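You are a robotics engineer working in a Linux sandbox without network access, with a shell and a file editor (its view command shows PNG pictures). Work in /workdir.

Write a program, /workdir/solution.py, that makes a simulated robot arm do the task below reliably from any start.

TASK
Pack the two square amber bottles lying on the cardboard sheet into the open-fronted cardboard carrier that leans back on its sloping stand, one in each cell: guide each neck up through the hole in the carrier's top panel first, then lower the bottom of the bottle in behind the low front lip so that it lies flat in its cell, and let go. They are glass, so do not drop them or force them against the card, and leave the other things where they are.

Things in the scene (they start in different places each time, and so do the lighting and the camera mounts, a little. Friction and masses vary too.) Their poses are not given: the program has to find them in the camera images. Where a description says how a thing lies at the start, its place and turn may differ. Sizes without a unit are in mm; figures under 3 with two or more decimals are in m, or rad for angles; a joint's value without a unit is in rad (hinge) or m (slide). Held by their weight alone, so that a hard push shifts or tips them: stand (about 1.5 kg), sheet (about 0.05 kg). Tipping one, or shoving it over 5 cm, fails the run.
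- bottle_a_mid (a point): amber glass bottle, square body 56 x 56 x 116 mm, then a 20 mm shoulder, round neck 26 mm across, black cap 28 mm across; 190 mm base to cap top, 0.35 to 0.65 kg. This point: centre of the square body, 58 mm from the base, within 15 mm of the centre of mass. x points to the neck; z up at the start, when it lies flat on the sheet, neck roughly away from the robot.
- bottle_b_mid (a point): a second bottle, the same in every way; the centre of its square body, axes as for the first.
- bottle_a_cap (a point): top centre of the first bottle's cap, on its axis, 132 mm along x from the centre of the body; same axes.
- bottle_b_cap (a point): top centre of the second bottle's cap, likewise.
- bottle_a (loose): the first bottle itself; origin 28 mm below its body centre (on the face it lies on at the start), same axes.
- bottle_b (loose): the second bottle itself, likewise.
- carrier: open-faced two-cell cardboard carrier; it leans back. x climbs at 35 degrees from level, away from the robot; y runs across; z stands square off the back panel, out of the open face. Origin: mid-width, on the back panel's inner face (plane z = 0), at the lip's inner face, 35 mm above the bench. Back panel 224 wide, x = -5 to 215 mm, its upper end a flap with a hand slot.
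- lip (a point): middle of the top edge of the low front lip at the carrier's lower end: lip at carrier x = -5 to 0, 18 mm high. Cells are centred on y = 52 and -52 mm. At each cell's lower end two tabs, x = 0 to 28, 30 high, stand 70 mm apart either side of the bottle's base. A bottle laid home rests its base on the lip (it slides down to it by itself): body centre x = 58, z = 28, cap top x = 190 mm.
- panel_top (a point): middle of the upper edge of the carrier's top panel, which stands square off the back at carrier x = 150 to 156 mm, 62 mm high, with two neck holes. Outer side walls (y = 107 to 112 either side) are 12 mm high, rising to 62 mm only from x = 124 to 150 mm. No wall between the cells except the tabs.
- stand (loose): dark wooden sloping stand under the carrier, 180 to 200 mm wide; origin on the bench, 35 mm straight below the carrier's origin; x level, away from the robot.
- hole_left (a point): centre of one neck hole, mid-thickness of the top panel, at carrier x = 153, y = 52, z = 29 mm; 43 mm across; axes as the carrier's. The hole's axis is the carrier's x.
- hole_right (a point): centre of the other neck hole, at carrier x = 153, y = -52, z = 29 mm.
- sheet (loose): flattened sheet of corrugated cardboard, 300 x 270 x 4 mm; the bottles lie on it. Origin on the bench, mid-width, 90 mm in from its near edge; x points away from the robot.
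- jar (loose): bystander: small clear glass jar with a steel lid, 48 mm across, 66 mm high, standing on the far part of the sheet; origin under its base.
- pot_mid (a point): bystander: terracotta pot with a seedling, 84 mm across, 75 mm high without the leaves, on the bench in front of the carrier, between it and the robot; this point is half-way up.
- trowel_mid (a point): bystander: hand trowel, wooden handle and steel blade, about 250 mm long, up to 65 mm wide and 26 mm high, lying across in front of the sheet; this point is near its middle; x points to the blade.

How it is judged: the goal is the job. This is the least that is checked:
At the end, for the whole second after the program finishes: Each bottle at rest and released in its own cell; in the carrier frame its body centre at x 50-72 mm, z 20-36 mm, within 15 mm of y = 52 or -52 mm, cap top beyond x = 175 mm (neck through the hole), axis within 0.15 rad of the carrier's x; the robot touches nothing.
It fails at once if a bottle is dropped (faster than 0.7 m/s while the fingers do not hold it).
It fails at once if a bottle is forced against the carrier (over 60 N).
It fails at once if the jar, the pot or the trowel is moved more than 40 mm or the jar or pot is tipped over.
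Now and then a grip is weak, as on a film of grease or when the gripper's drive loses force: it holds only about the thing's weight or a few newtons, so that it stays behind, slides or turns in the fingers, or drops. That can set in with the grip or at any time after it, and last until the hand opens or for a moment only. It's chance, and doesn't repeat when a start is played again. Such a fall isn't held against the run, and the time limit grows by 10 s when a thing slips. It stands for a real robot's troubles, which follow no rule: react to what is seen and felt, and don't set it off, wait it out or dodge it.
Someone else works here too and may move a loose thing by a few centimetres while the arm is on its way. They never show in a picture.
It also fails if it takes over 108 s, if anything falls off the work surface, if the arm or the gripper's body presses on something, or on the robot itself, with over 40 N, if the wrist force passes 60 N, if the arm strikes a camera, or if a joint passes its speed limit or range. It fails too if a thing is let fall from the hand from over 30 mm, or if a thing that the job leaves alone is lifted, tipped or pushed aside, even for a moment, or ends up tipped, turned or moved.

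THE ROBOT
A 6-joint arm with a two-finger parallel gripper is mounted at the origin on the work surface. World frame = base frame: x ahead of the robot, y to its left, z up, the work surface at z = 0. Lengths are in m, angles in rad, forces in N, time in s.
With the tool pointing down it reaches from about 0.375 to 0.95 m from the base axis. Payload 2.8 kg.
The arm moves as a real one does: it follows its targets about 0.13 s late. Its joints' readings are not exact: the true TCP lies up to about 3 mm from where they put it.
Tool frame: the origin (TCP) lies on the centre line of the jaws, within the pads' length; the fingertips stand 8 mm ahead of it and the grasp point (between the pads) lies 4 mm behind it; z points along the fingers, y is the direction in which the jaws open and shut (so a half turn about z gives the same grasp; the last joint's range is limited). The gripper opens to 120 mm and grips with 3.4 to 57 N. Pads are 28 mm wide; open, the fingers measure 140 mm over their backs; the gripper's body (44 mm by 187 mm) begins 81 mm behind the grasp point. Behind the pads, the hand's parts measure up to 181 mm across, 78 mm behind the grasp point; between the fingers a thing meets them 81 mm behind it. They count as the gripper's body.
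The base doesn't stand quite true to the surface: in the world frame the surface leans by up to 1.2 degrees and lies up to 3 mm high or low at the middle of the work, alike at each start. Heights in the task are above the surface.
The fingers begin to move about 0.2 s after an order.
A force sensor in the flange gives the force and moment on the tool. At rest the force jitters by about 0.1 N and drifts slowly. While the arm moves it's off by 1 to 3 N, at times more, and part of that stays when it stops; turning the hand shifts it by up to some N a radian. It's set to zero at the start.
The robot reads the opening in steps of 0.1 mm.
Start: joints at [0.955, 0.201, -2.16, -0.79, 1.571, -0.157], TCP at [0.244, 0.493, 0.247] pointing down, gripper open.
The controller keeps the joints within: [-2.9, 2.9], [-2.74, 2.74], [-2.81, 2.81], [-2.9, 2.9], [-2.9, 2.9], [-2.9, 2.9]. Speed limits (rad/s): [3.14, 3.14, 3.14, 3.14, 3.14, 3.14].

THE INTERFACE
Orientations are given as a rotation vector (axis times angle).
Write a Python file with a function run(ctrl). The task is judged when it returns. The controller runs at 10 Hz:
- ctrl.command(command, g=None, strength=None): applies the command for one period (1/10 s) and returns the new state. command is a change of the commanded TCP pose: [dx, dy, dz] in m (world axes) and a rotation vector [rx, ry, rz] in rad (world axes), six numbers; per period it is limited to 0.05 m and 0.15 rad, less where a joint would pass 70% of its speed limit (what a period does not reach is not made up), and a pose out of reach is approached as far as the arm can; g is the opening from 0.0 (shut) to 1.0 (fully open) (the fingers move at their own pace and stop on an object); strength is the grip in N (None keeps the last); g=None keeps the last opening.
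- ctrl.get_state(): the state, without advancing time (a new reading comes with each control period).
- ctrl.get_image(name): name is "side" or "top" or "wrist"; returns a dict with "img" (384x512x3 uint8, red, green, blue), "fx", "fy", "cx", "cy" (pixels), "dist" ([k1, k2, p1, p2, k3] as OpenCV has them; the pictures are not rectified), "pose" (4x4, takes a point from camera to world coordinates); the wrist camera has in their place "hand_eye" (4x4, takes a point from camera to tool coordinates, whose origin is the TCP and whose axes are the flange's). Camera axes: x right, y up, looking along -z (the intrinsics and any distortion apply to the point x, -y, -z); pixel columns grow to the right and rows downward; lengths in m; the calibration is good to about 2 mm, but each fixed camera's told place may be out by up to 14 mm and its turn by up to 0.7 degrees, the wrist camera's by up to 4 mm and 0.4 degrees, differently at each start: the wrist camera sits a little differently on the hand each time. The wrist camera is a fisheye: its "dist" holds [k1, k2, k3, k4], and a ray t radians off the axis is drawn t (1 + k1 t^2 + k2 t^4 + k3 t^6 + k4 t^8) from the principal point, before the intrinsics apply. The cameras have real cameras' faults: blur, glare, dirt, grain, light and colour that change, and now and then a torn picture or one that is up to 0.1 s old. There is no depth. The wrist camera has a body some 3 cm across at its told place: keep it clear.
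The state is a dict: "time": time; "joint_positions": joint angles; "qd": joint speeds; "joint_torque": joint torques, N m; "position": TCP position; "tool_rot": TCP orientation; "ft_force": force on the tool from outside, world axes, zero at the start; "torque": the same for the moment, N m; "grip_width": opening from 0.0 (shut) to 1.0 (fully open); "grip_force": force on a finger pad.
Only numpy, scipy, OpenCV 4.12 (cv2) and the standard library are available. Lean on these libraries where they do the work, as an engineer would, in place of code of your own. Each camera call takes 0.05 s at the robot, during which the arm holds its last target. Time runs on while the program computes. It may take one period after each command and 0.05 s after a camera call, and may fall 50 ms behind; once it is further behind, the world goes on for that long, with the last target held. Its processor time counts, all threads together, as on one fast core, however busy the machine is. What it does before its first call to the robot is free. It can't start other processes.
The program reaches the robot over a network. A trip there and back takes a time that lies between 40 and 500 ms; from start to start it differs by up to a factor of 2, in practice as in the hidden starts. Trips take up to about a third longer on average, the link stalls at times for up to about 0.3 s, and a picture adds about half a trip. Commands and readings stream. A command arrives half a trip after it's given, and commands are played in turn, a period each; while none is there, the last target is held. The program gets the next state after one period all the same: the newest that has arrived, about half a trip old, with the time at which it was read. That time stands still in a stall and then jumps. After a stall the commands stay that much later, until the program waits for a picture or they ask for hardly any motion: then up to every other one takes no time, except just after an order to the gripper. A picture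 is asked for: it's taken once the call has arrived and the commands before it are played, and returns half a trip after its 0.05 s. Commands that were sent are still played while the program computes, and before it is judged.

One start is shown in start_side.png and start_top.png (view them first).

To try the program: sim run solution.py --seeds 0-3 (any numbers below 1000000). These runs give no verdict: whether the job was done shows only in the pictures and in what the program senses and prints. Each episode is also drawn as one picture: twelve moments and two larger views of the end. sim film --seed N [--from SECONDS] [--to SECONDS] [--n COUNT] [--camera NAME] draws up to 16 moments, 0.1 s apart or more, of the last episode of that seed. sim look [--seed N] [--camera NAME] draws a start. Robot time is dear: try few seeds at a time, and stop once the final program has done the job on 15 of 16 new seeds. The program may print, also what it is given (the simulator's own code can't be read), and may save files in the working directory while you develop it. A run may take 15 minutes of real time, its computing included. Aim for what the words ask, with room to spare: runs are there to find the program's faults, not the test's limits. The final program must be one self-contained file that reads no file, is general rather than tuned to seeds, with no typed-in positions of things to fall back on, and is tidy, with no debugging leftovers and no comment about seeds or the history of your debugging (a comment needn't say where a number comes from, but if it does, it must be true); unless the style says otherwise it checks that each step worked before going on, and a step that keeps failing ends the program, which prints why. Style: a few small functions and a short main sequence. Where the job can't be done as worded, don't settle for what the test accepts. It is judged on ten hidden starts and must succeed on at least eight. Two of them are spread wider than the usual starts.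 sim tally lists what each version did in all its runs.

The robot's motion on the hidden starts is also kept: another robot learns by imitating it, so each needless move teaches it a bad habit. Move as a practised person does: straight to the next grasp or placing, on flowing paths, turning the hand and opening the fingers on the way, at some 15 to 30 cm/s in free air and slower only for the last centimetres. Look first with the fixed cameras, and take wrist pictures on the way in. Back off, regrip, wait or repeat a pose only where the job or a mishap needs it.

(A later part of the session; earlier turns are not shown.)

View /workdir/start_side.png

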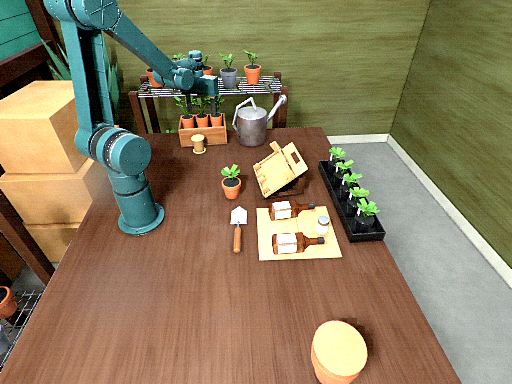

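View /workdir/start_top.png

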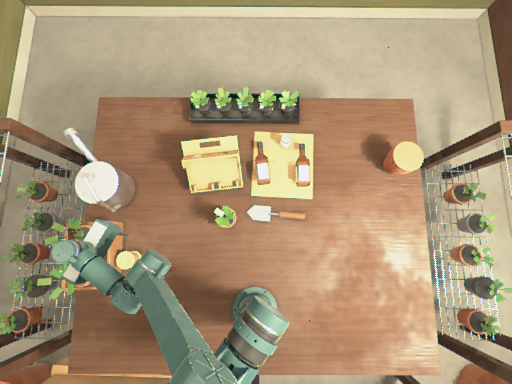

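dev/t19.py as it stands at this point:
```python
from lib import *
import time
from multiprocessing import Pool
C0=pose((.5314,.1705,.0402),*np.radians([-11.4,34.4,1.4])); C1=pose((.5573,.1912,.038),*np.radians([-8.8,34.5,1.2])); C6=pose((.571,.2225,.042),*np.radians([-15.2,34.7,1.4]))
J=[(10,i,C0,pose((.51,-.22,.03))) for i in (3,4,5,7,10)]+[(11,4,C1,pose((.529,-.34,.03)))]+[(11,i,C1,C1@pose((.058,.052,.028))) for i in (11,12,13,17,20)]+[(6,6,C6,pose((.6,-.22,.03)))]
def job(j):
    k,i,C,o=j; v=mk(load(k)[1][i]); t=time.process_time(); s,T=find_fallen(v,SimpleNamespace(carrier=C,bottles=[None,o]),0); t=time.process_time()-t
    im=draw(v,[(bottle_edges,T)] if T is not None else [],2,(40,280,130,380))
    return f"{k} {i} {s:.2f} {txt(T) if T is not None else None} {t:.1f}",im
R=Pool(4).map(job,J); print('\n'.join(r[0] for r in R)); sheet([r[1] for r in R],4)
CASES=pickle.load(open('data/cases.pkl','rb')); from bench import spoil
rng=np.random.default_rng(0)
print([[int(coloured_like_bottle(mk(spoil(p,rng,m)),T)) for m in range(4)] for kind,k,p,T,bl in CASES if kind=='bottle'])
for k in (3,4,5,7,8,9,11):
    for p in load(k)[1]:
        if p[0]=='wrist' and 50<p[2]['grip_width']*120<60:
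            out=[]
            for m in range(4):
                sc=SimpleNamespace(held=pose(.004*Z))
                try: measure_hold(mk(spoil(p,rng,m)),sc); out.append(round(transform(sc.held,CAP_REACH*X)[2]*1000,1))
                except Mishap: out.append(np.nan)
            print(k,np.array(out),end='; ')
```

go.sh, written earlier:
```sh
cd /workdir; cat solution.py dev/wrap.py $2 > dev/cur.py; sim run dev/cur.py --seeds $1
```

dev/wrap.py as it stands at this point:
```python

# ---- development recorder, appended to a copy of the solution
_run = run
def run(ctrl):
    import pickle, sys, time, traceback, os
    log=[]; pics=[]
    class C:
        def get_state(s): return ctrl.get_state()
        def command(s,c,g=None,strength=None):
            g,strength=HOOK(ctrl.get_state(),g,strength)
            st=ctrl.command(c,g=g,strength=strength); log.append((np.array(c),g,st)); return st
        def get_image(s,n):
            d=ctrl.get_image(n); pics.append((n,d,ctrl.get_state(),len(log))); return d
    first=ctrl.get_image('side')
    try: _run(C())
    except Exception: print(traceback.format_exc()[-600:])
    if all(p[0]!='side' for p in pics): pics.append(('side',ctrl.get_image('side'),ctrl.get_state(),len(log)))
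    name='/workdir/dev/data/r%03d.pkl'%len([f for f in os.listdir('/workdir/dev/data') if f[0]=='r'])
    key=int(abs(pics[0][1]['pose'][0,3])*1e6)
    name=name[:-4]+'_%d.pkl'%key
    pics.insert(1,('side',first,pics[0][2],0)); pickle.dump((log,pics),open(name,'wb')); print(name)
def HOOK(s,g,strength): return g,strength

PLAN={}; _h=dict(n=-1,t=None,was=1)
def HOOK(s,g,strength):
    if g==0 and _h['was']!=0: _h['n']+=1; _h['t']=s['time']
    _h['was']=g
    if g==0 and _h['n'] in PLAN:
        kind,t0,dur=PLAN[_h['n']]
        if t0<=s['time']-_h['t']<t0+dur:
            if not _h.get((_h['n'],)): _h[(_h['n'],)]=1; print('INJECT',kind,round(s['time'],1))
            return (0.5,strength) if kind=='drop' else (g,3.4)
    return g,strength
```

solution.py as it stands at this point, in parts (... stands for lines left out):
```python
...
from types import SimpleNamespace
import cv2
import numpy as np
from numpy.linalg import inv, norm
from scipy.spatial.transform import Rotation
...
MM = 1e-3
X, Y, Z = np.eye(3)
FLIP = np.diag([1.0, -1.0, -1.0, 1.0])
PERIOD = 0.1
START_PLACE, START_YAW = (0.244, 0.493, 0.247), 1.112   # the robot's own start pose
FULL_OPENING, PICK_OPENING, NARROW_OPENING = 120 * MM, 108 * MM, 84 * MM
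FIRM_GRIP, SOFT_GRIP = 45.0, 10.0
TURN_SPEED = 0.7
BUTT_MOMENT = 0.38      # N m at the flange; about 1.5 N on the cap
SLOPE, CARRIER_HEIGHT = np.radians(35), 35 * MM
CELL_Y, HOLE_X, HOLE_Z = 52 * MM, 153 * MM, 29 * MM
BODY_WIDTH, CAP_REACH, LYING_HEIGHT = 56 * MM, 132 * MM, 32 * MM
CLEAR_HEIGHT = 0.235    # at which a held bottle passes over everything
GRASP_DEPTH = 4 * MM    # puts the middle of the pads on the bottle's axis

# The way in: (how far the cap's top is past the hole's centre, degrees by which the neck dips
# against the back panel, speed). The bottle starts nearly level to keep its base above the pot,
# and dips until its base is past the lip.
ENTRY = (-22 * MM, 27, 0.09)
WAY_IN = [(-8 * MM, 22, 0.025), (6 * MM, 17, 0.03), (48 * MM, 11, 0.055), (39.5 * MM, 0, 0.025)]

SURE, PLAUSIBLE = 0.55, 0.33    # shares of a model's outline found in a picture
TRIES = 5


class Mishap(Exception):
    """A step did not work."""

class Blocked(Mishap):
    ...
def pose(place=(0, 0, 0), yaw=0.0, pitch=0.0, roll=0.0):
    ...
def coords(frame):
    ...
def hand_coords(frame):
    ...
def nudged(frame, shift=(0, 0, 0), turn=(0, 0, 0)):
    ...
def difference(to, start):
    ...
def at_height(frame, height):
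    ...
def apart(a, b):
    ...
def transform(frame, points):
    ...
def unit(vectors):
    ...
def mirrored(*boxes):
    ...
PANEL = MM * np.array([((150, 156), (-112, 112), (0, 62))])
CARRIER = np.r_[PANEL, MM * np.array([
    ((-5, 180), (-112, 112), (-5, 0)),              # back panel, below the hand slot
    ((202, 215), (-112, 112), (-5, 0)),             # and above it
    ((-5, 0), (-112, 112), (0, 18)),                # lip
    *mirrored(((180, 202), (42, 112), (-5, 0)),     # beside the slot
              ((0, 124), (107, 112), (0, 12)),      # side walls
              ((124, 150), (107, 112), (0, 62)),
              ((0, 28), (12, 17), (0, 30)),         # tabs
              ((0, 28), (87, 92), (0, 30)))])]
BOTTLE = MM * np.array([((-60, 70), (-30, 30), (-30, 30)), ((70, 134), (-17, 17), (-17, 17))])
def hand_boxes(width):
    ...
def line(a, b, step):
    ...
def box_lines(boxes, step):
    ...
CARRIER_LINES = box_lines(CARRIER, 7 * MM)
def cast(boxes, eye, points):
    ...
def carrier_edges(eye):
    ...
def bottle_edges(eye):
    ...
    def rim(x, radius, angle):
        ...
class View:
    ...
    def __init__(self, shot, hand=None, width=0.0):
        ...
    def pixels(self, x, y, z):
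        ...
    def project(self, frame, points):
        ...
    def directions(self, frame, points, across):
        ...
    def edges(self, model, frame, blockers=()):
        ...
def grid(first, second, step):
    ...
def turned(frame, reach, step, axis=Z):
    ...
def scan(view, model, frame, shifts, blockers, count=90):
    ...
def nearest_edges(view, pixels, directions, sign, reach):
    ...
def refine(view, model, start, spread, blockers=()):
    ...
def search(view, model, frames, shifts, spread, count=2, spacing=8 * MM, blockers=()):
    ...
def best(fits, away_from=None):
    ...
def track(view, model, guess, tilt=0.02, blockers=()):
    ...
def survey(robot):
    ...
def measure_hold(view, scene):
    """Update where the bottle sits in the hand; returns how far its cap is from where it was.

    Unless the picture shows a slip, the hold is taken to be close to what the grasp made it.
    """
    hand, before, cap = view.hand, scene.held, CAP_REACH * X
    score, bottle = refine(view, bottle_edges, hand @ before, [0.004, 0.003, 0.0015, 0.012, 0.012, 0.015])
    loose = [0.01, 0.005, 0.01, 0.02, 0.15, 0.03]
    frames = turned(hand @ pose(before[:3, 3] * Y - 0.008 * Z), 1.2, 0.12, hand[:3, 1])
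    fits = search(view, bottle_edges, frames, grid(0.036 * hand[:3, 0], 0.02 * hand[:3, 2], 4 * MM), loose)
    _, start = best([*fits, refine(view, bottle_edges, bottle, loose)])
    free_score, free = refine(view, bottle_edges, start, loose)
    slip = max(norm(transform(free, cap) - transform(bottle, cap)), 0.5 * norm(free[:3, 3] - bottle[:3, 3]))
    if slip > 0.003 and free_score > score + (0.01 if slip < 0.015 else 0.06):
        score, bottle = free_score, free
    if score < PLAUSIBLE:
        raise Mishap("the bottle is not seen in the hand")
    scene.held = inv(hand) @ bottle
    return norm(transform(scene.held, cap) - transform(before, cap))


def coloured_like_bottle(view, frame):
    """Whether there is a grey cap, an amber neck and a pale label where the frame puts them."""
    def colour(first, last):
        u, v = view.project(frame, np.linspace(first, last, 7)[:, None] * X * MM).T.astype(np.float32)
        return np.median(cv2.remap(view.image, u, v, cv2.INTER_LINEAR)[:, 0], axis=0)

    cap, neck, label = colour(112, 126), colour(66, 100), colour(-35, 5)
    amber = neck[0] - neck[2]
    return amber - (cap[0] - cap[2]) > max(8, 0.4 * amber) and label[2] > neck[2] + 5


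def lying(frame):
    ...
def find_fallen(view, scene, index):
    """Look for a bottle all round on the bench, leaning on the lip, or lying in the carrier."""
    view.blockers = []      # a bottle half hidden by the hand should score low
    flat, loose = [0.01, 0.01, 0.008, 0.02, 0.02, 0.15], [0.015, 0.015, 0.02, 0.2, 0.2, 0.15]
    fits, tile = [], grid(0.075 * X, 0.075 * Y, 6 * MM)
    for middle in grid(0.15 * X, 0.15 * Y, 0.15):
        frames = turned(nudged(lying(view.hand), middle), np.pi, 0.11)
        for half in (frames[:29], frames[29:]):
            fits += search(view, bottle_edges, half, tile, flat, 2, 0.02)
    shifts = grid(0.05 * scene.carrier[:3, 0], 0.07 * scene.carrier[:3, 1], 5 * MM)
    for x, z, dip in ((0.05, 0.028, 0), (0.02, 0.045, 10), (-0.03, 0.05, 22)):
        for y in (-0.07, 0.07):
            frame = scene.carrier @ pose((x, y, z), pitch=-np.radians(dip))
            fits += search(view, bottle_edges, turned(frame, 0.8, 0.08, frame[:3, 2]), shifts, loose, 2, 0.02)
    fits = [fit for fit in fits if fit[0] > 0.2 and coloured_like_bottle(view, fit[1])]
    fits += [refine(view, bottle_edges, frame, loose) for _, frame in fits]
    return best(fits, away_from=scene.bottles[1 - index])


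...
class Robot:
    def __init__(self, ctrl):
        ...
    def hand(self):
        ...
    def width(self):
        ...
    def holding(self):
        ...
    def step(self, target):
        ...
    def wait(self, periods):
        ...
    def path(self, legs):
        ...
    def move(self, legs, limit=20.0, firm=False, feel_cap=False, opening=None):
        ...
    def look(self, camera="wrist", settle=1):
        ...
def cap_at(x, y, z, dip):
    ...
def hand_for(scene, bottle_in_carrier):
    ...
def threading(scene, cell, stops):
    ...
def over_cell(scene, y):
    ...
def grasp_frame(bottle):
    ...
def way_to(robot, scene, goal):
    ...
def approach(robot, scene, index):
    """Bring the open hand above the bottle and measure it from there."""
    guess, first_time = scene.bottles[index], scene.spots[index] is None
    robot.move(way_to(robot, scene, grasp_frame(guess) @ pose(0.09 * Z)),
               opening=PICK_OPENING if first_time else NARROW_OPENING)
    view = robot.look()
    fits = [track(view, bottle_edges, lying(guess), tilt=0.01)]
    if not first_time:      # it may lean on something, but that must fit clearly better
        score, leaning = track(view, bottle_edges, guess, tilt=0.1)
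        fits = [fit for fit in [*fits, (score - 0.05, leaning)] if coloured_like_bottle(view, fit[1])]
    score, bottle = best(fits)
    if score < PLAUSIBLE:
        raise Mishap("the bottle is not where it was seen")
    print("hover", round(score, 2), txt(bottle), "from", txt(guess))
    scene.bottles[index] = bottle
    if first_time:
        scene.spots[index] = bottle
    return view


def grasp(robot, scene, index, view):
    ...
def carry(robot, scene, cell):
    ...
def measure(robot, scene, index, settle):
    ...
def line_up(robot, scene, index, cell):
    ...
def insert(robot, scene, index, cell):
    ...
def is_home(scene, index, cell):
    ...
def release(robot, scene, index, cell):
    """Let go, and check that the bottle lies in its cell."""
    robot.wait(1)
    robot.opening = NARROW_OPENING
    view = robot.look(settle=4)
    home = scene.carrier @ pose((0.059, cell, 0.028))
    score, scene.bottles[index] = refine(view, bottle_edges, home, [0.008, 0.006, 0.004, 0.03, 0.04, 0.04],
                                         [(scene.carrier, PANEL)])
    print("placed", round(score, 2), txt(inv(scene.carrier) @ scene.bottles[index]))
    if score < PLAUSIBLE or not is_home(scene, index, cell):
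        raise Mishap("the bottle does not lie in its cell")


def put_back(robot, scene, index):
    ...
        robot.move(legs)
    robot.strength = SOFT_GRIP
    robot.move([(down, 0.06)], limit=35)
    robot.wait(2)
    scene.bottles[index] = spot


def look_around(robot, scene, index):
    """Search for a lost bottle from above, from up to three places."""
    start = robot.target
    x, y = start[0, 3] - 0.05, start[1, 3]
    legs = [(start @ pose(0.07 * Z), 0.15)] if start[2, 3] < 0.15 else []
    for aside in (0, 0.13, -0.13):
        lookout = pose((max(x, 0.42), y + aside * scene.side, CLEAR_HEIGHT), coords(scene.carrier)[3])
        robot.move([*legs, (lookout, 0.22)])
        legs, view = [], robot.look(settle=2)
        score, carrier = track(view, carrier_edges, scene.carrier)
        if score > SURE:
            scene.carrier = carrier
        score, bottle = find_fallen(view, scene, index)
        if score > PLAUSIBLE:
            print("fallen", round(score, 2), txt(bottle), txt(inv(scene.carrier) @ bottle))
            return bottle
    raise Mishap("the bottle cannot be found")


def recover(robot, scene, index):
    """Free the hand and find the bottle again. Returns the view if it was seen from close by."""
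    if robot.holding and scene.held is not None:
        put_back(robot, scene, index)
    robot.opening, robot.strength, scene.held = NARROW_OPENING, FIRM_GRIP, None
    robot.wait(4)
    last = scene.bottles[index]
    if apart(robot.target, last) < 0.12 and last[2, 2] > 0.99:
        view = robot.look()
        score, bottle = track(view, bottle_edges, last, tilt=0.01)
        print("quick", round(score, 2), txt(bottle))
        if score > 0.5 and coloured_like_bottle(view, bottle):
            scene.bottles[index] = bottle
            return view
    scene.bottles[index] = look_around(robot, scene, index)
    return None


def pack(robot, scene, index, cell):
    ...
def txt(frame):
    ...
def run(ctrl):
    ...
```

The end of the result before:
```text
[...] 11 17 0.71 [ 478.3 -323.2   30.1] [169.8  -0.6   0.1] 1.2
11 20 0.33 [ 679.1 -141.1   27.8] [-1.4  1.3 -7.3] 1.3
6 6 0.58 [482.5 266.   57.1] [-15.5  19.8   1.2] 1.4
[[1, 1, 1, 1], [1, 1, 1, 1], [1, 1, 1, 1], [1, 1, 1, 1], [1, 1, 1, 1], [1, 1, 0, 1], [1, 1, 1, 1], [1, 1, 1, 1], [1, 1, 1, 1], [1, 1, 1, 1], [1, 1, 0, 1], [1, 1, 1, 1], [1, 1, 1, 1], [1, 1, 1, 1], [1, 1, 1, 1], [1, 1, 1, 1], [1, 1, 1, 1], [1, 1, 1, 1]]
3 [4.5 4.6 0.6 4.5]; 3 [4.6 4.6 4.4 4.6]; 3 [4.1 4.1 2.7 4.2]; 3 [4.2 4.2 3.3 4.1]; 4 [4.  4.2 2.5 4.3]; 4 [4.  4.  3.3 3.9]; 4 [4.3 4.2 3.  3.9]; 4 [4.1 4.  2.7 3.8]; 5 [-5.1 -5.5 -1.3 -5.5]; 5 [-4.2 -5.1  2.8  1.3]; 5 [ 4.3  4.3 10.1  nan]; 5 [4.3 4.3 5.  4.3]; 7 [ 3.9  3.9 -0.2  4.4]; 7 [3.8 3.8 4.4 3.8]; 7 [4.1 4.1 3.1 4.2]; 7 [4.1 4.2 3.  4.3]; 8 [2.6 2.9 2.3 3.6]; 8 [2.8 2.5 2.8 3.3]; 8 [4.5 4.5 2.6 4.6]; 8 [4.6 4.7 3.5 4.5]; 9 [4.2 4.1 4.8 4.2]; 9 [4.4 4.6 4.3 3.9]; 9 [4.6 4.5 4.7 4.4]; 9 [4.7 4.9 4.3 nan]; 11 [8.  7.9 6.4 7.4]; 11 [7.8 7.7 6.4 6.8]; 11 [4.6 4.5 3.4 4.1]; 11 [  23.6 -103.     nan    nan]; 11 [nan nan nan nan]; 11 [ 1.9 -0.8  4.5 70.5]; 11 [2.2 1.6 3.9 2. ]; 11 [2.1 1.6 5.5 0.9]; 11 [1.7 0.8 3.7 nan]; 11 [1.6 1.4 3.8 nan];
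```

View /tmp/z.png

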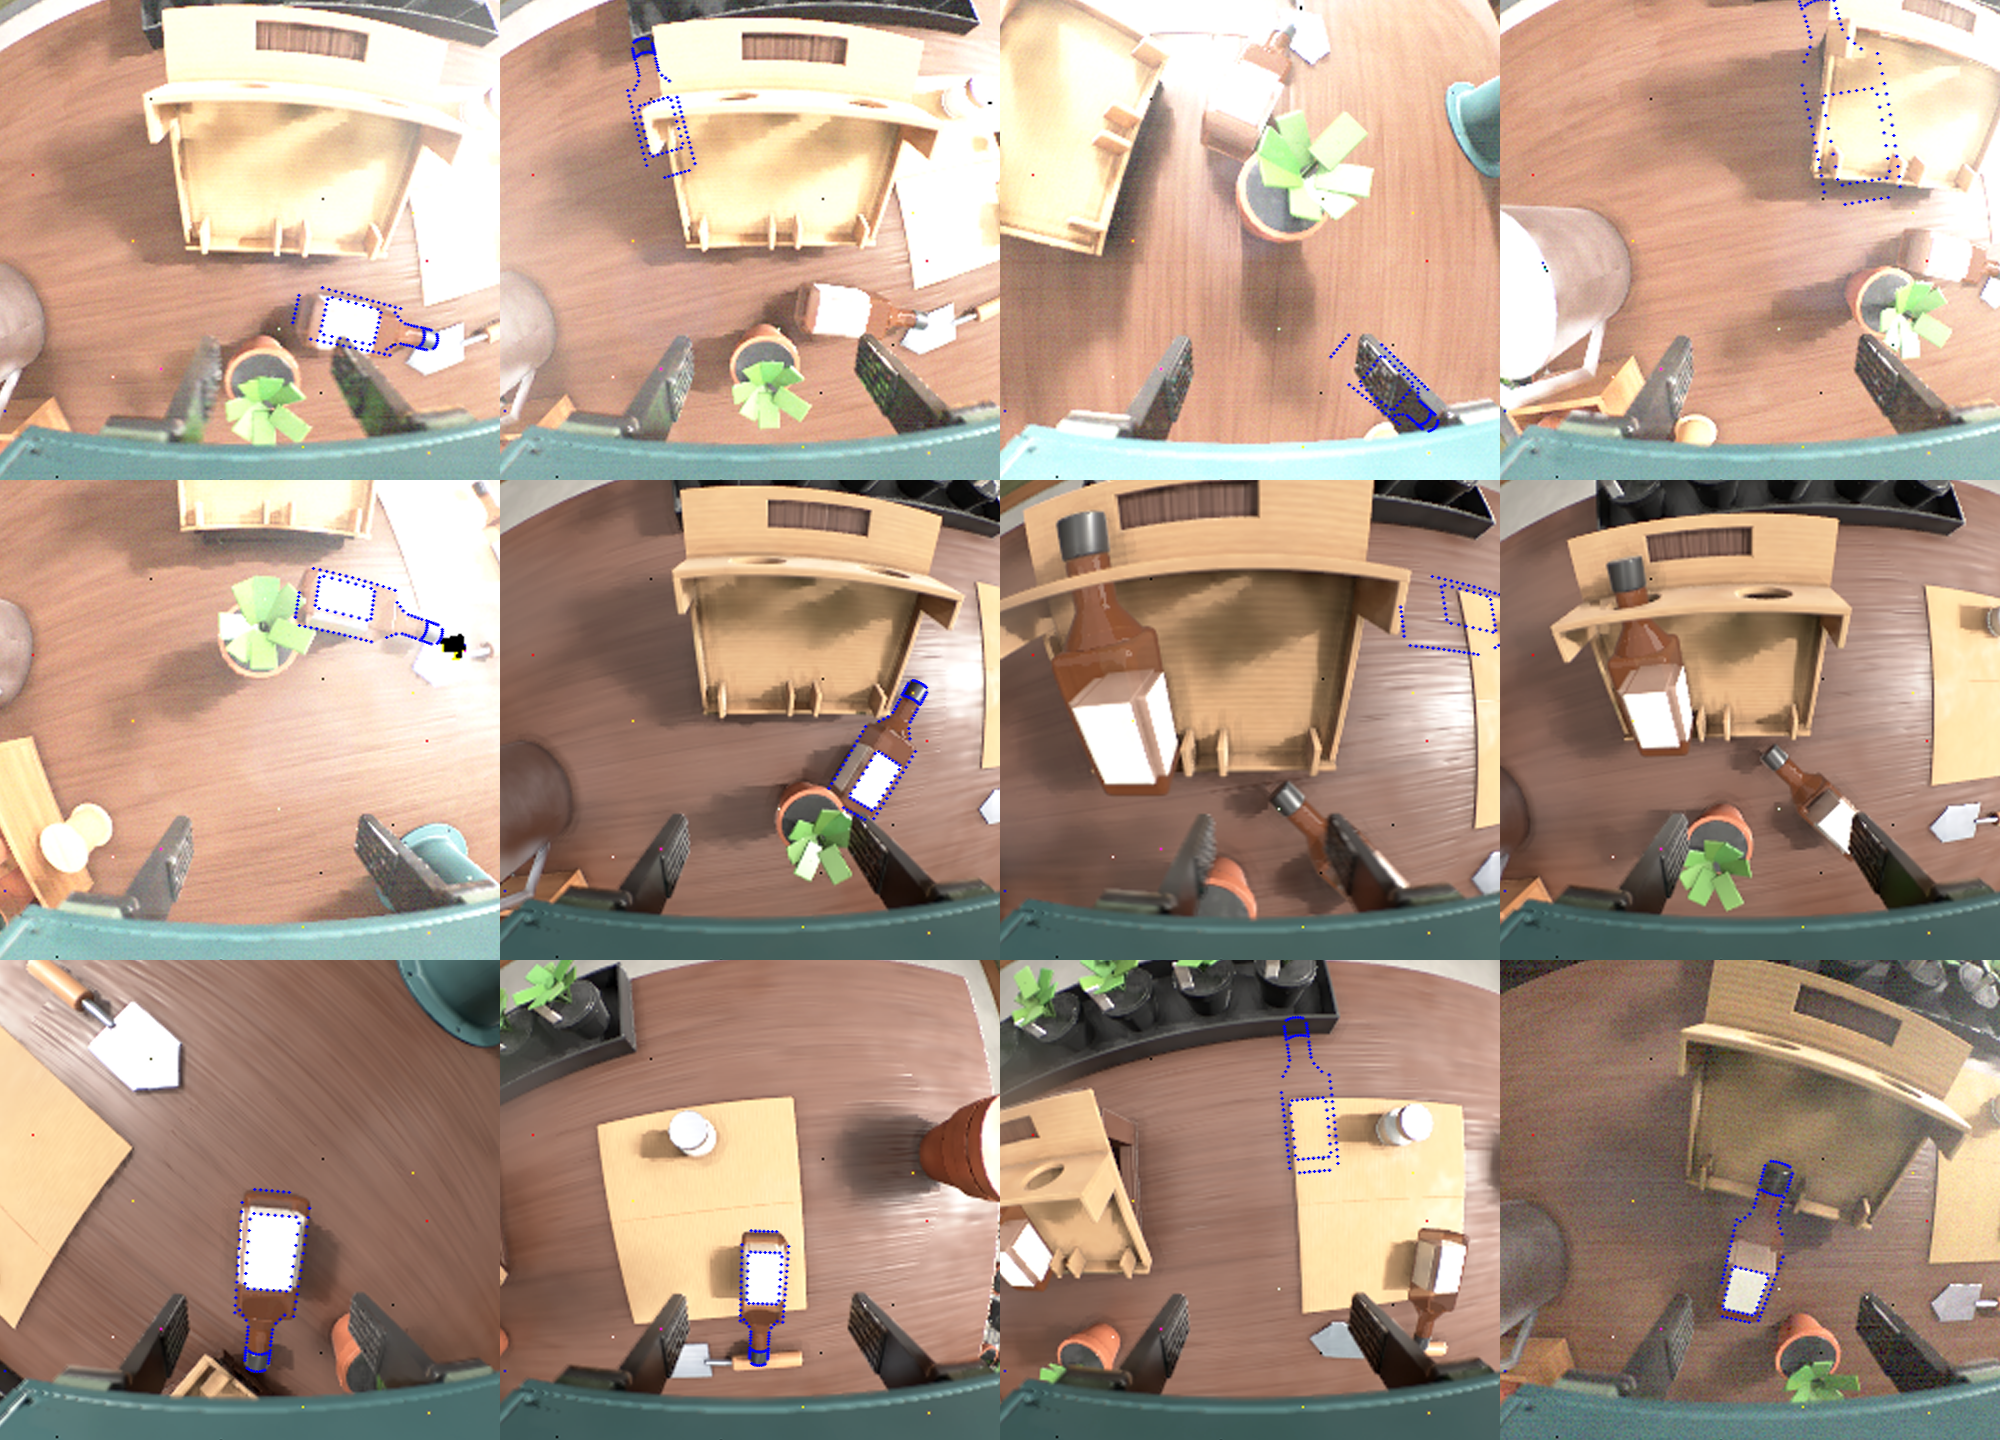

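```bash
cd /workdir; cat > dev/ed.py <<'E'
s=open('/workdir/solution.py').read()
def rep(a,b):
    global s
    assert s.count(a)==1,(s.count(a),a); s=s.replace(a,b)
def between(a,b,new):
    global s
    i=s.index(a); j=s.index(b,i); s=s[:i]+new+s[j:]
def save(): open('/workdir/solution.py','w').write(s)
E
python3 - <<'E'
exec(open('dev/ed.py').read())
rep("SURE, PLAUSIBLE = 0.55, 0.33    # shares of a model's outline found in a picture","SURE, LIKELY, PLAUSIBLE, FAINT = 0.55, 0.45, 0.33, 0.26     # shares of a model's edges found in a picture")
rep('''    if score < PLAUSIBLE:
        raise Mishap("the bottle is not seen in the hand")''','''    if score < FAINT:
        raise Mishap("the bottle is not seen in the hand")''')
rep("if score < PLAUSIBLE or not is_home","if score < FAINT or not is_home")
rep("if score > 0.5 and","if score > LIKELY and")
rep("return amber - (cap[0] - cap[2]) > max(8, 0.4 * amber) and label[2] > neck[2] + 5","return amber > 12 and abs(cap[0] - cap[2]) < 0.65 * amber and label[2] > neck[2] + 8")
rep("nudged(lying(view.hand), middle)","nudged(lying(view.hand @ pose(0.06 * X)), middle)")
rep("half, tile, flat, 2, 0.02","half, tile, flat, 3, 0.02")
between("def look_around","def recover",'''def look_around(robot, scene, index):
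    """Search for a lost bottle from above, from up to three places."""
    start, fits = robot.target, []
    legs = [(start @ pose(0.07 * Z), 0.15)] if start[2, 3] < 0.15 else []
    for aside in (0, 0.13, -0.13):
        place = start[:2, 3] + [-0.1, aside * scene.side]
        place *= max(1, 0.4 / norm(place))
        robot.move([*legs, (pose((*place, CLEAR_HEIGHT), coords(scene.carrier)[3]), 0.22)])
        legs, view = [], robot.look(settle=2)
        score, carrier = track(view, carrier_edges, scene.carrier)
        if score > SURE:
            scene.carrier = carrier
        fits.append(find_fallen(view, scene, index))
        if fits[-1][0] > LIKELY:
            break
    score, bottle = best(fits)
    if score < PLAUSIBLE:
        raise Mishap("the bottle cannot be found")
    print("fallen", round(score, 2), txt(bottle), txt(inv(scene.carrier) @ bottle))
    return bottle


''')
save()
w=open('dev/wrap.py').read()
w=w.replace("def get_state(s): return ctrl.get_state()","def get_state(s): return MASK(ctrl.get_state())").replace("log.append((np.array(c),g,st)); return st","log.append((np.array(c),g,st)); return MASK(st)")
w+='''
def MASK(s):
    if _h['was']==0 and PLAN.get(_h['n'],'x')[0]=='grease' and s['grip_force']>1: s=dict(s,grip_force=45.)
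    return s
'''
open('dev/wrap.py','w').write(w)
E
cd dev; OMP_NUM_THREADS=1 python3 t19.py | head -13
echo "PLAN={0:('weak',0.9,99),2:('drop',0.9,0.4)}" > h1.py; echo "PLAN={0:('weak',2.3,99),2:('drop',7.0,0.4)}" > h2.py; echo "PLAN={0:('grease',1.2,1.2),1:('grease',3.5,99)}" > h3.py; cd ..; bash dev/go.sh 0 dev/h1.py; bash dev/go.sh 11 dev/h2.py; bash dev/go.sh 12 dev/h3.py
```

```text
10 3 0.47 [429.4 114.8  47.9] [-113.1   -5.1  -13.7] 1.4
10 4 0.46 [428.1 112.3  45. ] [-113.3   -4.2  -12.5] 1.4
10 5 0.40 [239.6 406.9  31.5] [144.5   0.6   6.6] 1.4
10 7 0.32 [399.5 223.7  39. ] [-57.5  -0.1   1. ] 1.4
10 10 0.50 [417.4 105.7  26.1] [-110.     0.8   -0.4] 1.4
11 4 0.74 [455.4 104.9  30.5] [-37.4  -2.   -1.8] 1.4
11 11 0.34 [662.3 -84.   34.2] [-92.3  -3.2   7.6] 1.5
11 12 0.47 [410.1  55.8  30.1] [37.1 -0.   0.1] 1.4
11 13 0.68 [411.6  49.9  28.9] [37.5 -0.6  4.5] 1.4
11 17 0.71 [ 478.5 -323.7   31. ] [169.5  -1.1   1.4] 1.5
11 20 0.35 [ 380.9 -212.1   34.5] [-157.8    0.5    0.4] 1.4
6 6 0.58 [482.5 266.   57.1] [-15.5  19.8   1.2] 1.4
[[1, 1, 1, 1], [1, 1, 1, 1], [1, 1, 1, 1], [1, 1, 1, 1], [1, 1, 1, 1], [1, 1, 0, 0], [1, 1, 1, 1], [1, 1, 1, 1], [1, 1, 1, 1], [1, 1, 1, 1], [0, 1, 0, 0], [1, 1, 0, 1], [1, 1, 1, 1], [1, 1, 1, 1], [1, 1, 1, 1], [1, 1, 1, 1], [1, 1, 1, 1], [1, 1, 1, 1]]
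seed 0: ran (40.32 s, 2.04 s of it while the program computed)
  peaks (forces smoothed over 0.04 s; joint_speed as a share of its limit): {'wrist_N': 8.73, 'joint_speed': 0.31}
  printed:
    top [543.6 172.6  35.4] [-12.2  35.    0. ]
    hover 0.64 [540.7 -50.   32.6] [13.6 -0.   0. ] from [544.9 -50.   32. ] [13.9 -0.   0. ]
    hover carrier 0.68 [532.7 168.6  43.2] [-11.9  34.1   1.2]
    INJECT weak 6.5
    bottle 1, try 1: the grip has gone weak 6.6583
    quick 0.74 [544.  -51.4  31.4] [13.8  0.   0.1]
    hover carrier 0.64 [532.2 169.3  42.4] [-12.1  34.1   1.3]
    held [ 1.4 -1.3  4.3] [-0.1 -0.  -0.1] slip 1.9
    carrier 0.66 [531.7 173.3  39.4] [-11.8  34.7   1.8] cap [134.1  45.4 100.8] [ -0.9 -32.7  -1. ]
    held [ 1.5 -1.5  4.3] [-0.1 -0.  -0.1] slip 0.3
    carrier 0.6 [532.7 171.2  38.8] [-11.9  34.9   1.6] cap [132.1  53.8  40. ] [  0.2 -27.2   0.3]
    placed 0.56 [57.4 52.4 26.7] [ 0.2 -0.9 -0.5]
    hover 0.71 [ 515.2 -226.7   29.1] [15.5 -0.1  0. ] from [ 510.3 -224.9   32. ] [14.1 -0.   0. ]
    hover carrier 0.61 [530.8 163.8  44.2] [-11.6  33.9   1.1]
    INJECT drop 24.6
    bottle 2, try 1: the grip has gone weak 25.1167
    bottle 2, try 2: the bottle slipped out of the fingers 25.6167
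    quick 0.78 [ 518.3 -228.4   29.5] [15.5 -0.3  0.3]
    hover carrier 0.68 [531.9 168.9  43.4] [-12.1  34.    1.6]
    held [ 1.8 -1.1  3.6] [ 0.  -0.2  0. ] slip 2.3
    carrier 0.77 [531.5 173.4  38.2] [-11.9  34.7   1.5] cap [135.7 -59.5 103. ] [ -0.2 -32.8   0. ]
    held [ 1.9 -1.4  3.5] [ 0.1 -0.2  0. ] slip 0.2
    carrier 0.7 [532.7 171.   39.3] [-12.1  34.7   1.5] cap [130.5 -49.1  38.8] [  0.3 -27.1   0.2]
    placed 0.49 [ 57.5 -51.7  26.3] [ 0.3 -0.9 -0.3]
    both bottles are packed
    /workdir/dev/data/r012_286258.pkl
seed 0 drawn, picture: /workdir/pics/film_15_0.png
1 run
seed 11: stopped at 10.08 s: the arm or the gripper's body pressed on something with over 40 N (gripper body/arm wrist3 on bottle_a_c0) (10.08 s, 0.72 s of it while the program computed)
  peaks (forces smoothed over 0.04 s; joint_speed as a share of its limit): {'wrist_N': 41.76, 'joint_speed': 0.32}
  printed:
    top [474.7 210.3  35.2] [-11.2  35.    0. ]
    hover 0.8 [494.7 -39.2  29.1] [-0.2 -0.1 -0. ] from [480.8 -35.   32. ] [ 0.8 -0.   0. ]
    hover carrier 0.72 [485.4 204.8  37.9] [-11.2  34.1   0.4]
    INJECT weak 8.0
    bottle 1, try 1: the grip has gone weak 8.1833
seed 11 drawn, picture: /workdir/pics/film_16_11.png
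1 run
seed 12: ran (65.85 s, 4.08 s of it while the program computed)
  peaks (forces smoothed over 0.04 s; joint_speed as a share of its limit): {'wrist_N': 10.22, 'joint_speed': 0.67}
  printed:
    top [ 517. -235.   35.] [-8.3 35.  -0. ]
    hover 0.86 [479.9 140.6  36.9] [-5.2  0.1 -0. ] from [476.8 153.8  32. ] [-5.9  0.   0. ]
    hover carrier 0.77 [ 520.8 -247.9   32.6] [-8.2 34.6  1.1]
    INJECT grease 6.7
    held [-5.6  0.1 -9.6] [  0.4 -47.8   0.1] slip 122.1
    bottle 1, try 1: the bottle has shifted too far in the fingers 9.075
    quick 0.78 [484.7 139.9  35.9] [-5.1 -0.1 -0. ]
    hover carrier 0.84 [ 520.1 -247.7   31.6] [-8.3 34.3  1.5]
    held [1.5 0.1 5.5] [-0.   0.2  0. ] slip 1.8
    carrier 0.73 [ 521.4 -247.9   33.2] [-8.4 34.4  1.4] cap [129.1 -50.9 102. ] [  0.2 -31.9   0.3]
    INJECT grease 19.7
    bottle 1, try 2: the hand met resistance 21.8917
    bottle 1, try 3: the bottle slipped out of the fingers 22.6917
    fallen 0.78 [ 343.1 -278.9   26.4] [-8.3  0.3 -0. ] [-144.3  -54.1   93.3] [ -1.1 -34.2  -1.9]
    hover 0.69 [ 343.9 -278.4   25.8] [-8.9  0.   0. ] from [ 343.1 -278.9   26.4] [-8.3  0.3 -0. ]
    hover carrier 0.54 [ 522.4 -247.3   32.2] [-8.4 34.4  1.4]
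    held [-1.9 -0.   1.2] [  0.1 -17.1  -0.4] slip 42.6
    bottle 1, try 4: the bottle has shifted too far in the fingers 32.5417
    quick 0.8 [481.2 141.1  35.4] [-5.   0.1  0. ]
    hover carrier 0.8 [ 521.  -247.7   32.2] [-8.1 34.2  1.6]
    held [2.1 0.  6.8] [ 0.1  0.3 -0. ] slip 1.7
    carrier 0.73 [ 522.5 -248.4   33. ] [-8.3 34.3  1.6] cap [129.3 -50.  103.2] [  0.3 -32.    0.2]
    held [ 2.3 -0.   7.3] [0.1 0.3 0.1] slip 0.4
    carrier 0.71 [ 522.8 -247.8   33.8] [-8.3 34.4  1.4] cap [132.8 -52.9  38.3] [  0.1 -27.1   0.3]
    placed 0.7 [ 57.7 -51.7  28.5] [-0.3 -0.5 -0. ]
    hover 0.88 [531.3 303.1  39.5] [-14.    0.1  -0. ] from [524.5 314.6  32.1] [-13.9  -0.    0. ]
    hover carrier 0.72 [ 520.9 -245.9   32.1] [-8.1 34.5  1.8]
    held [ 1.2 -0.2  4.9] [-0.  -0.  -0.1] slip 1.3
    carrier 0.8 [ 521.8 -247.8   32.1] [-8.3 34.4  1.8] cap [129.4  54.5 103.9] [  0.4 -31.8   0.1]
    held [ 1.3 -0.2  5. ] [-0. -0.  0.] slip 0.1
    carrier 0.73 [ 522.3 -247.4   34. ] [-8.3 34.5  1.5] cap [131.8  51.1  37.7] [  0.  -27.    0.3]
    placed 0.67 [57.9 52.8 28.3] [-0.1 -0.9 -0.2]
    both bottles are packed
    /workdir/dev/data/r013_283843.pkl
seed 12 drawn, picture: /workdir/pics/film_17_12.png
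1 run
```

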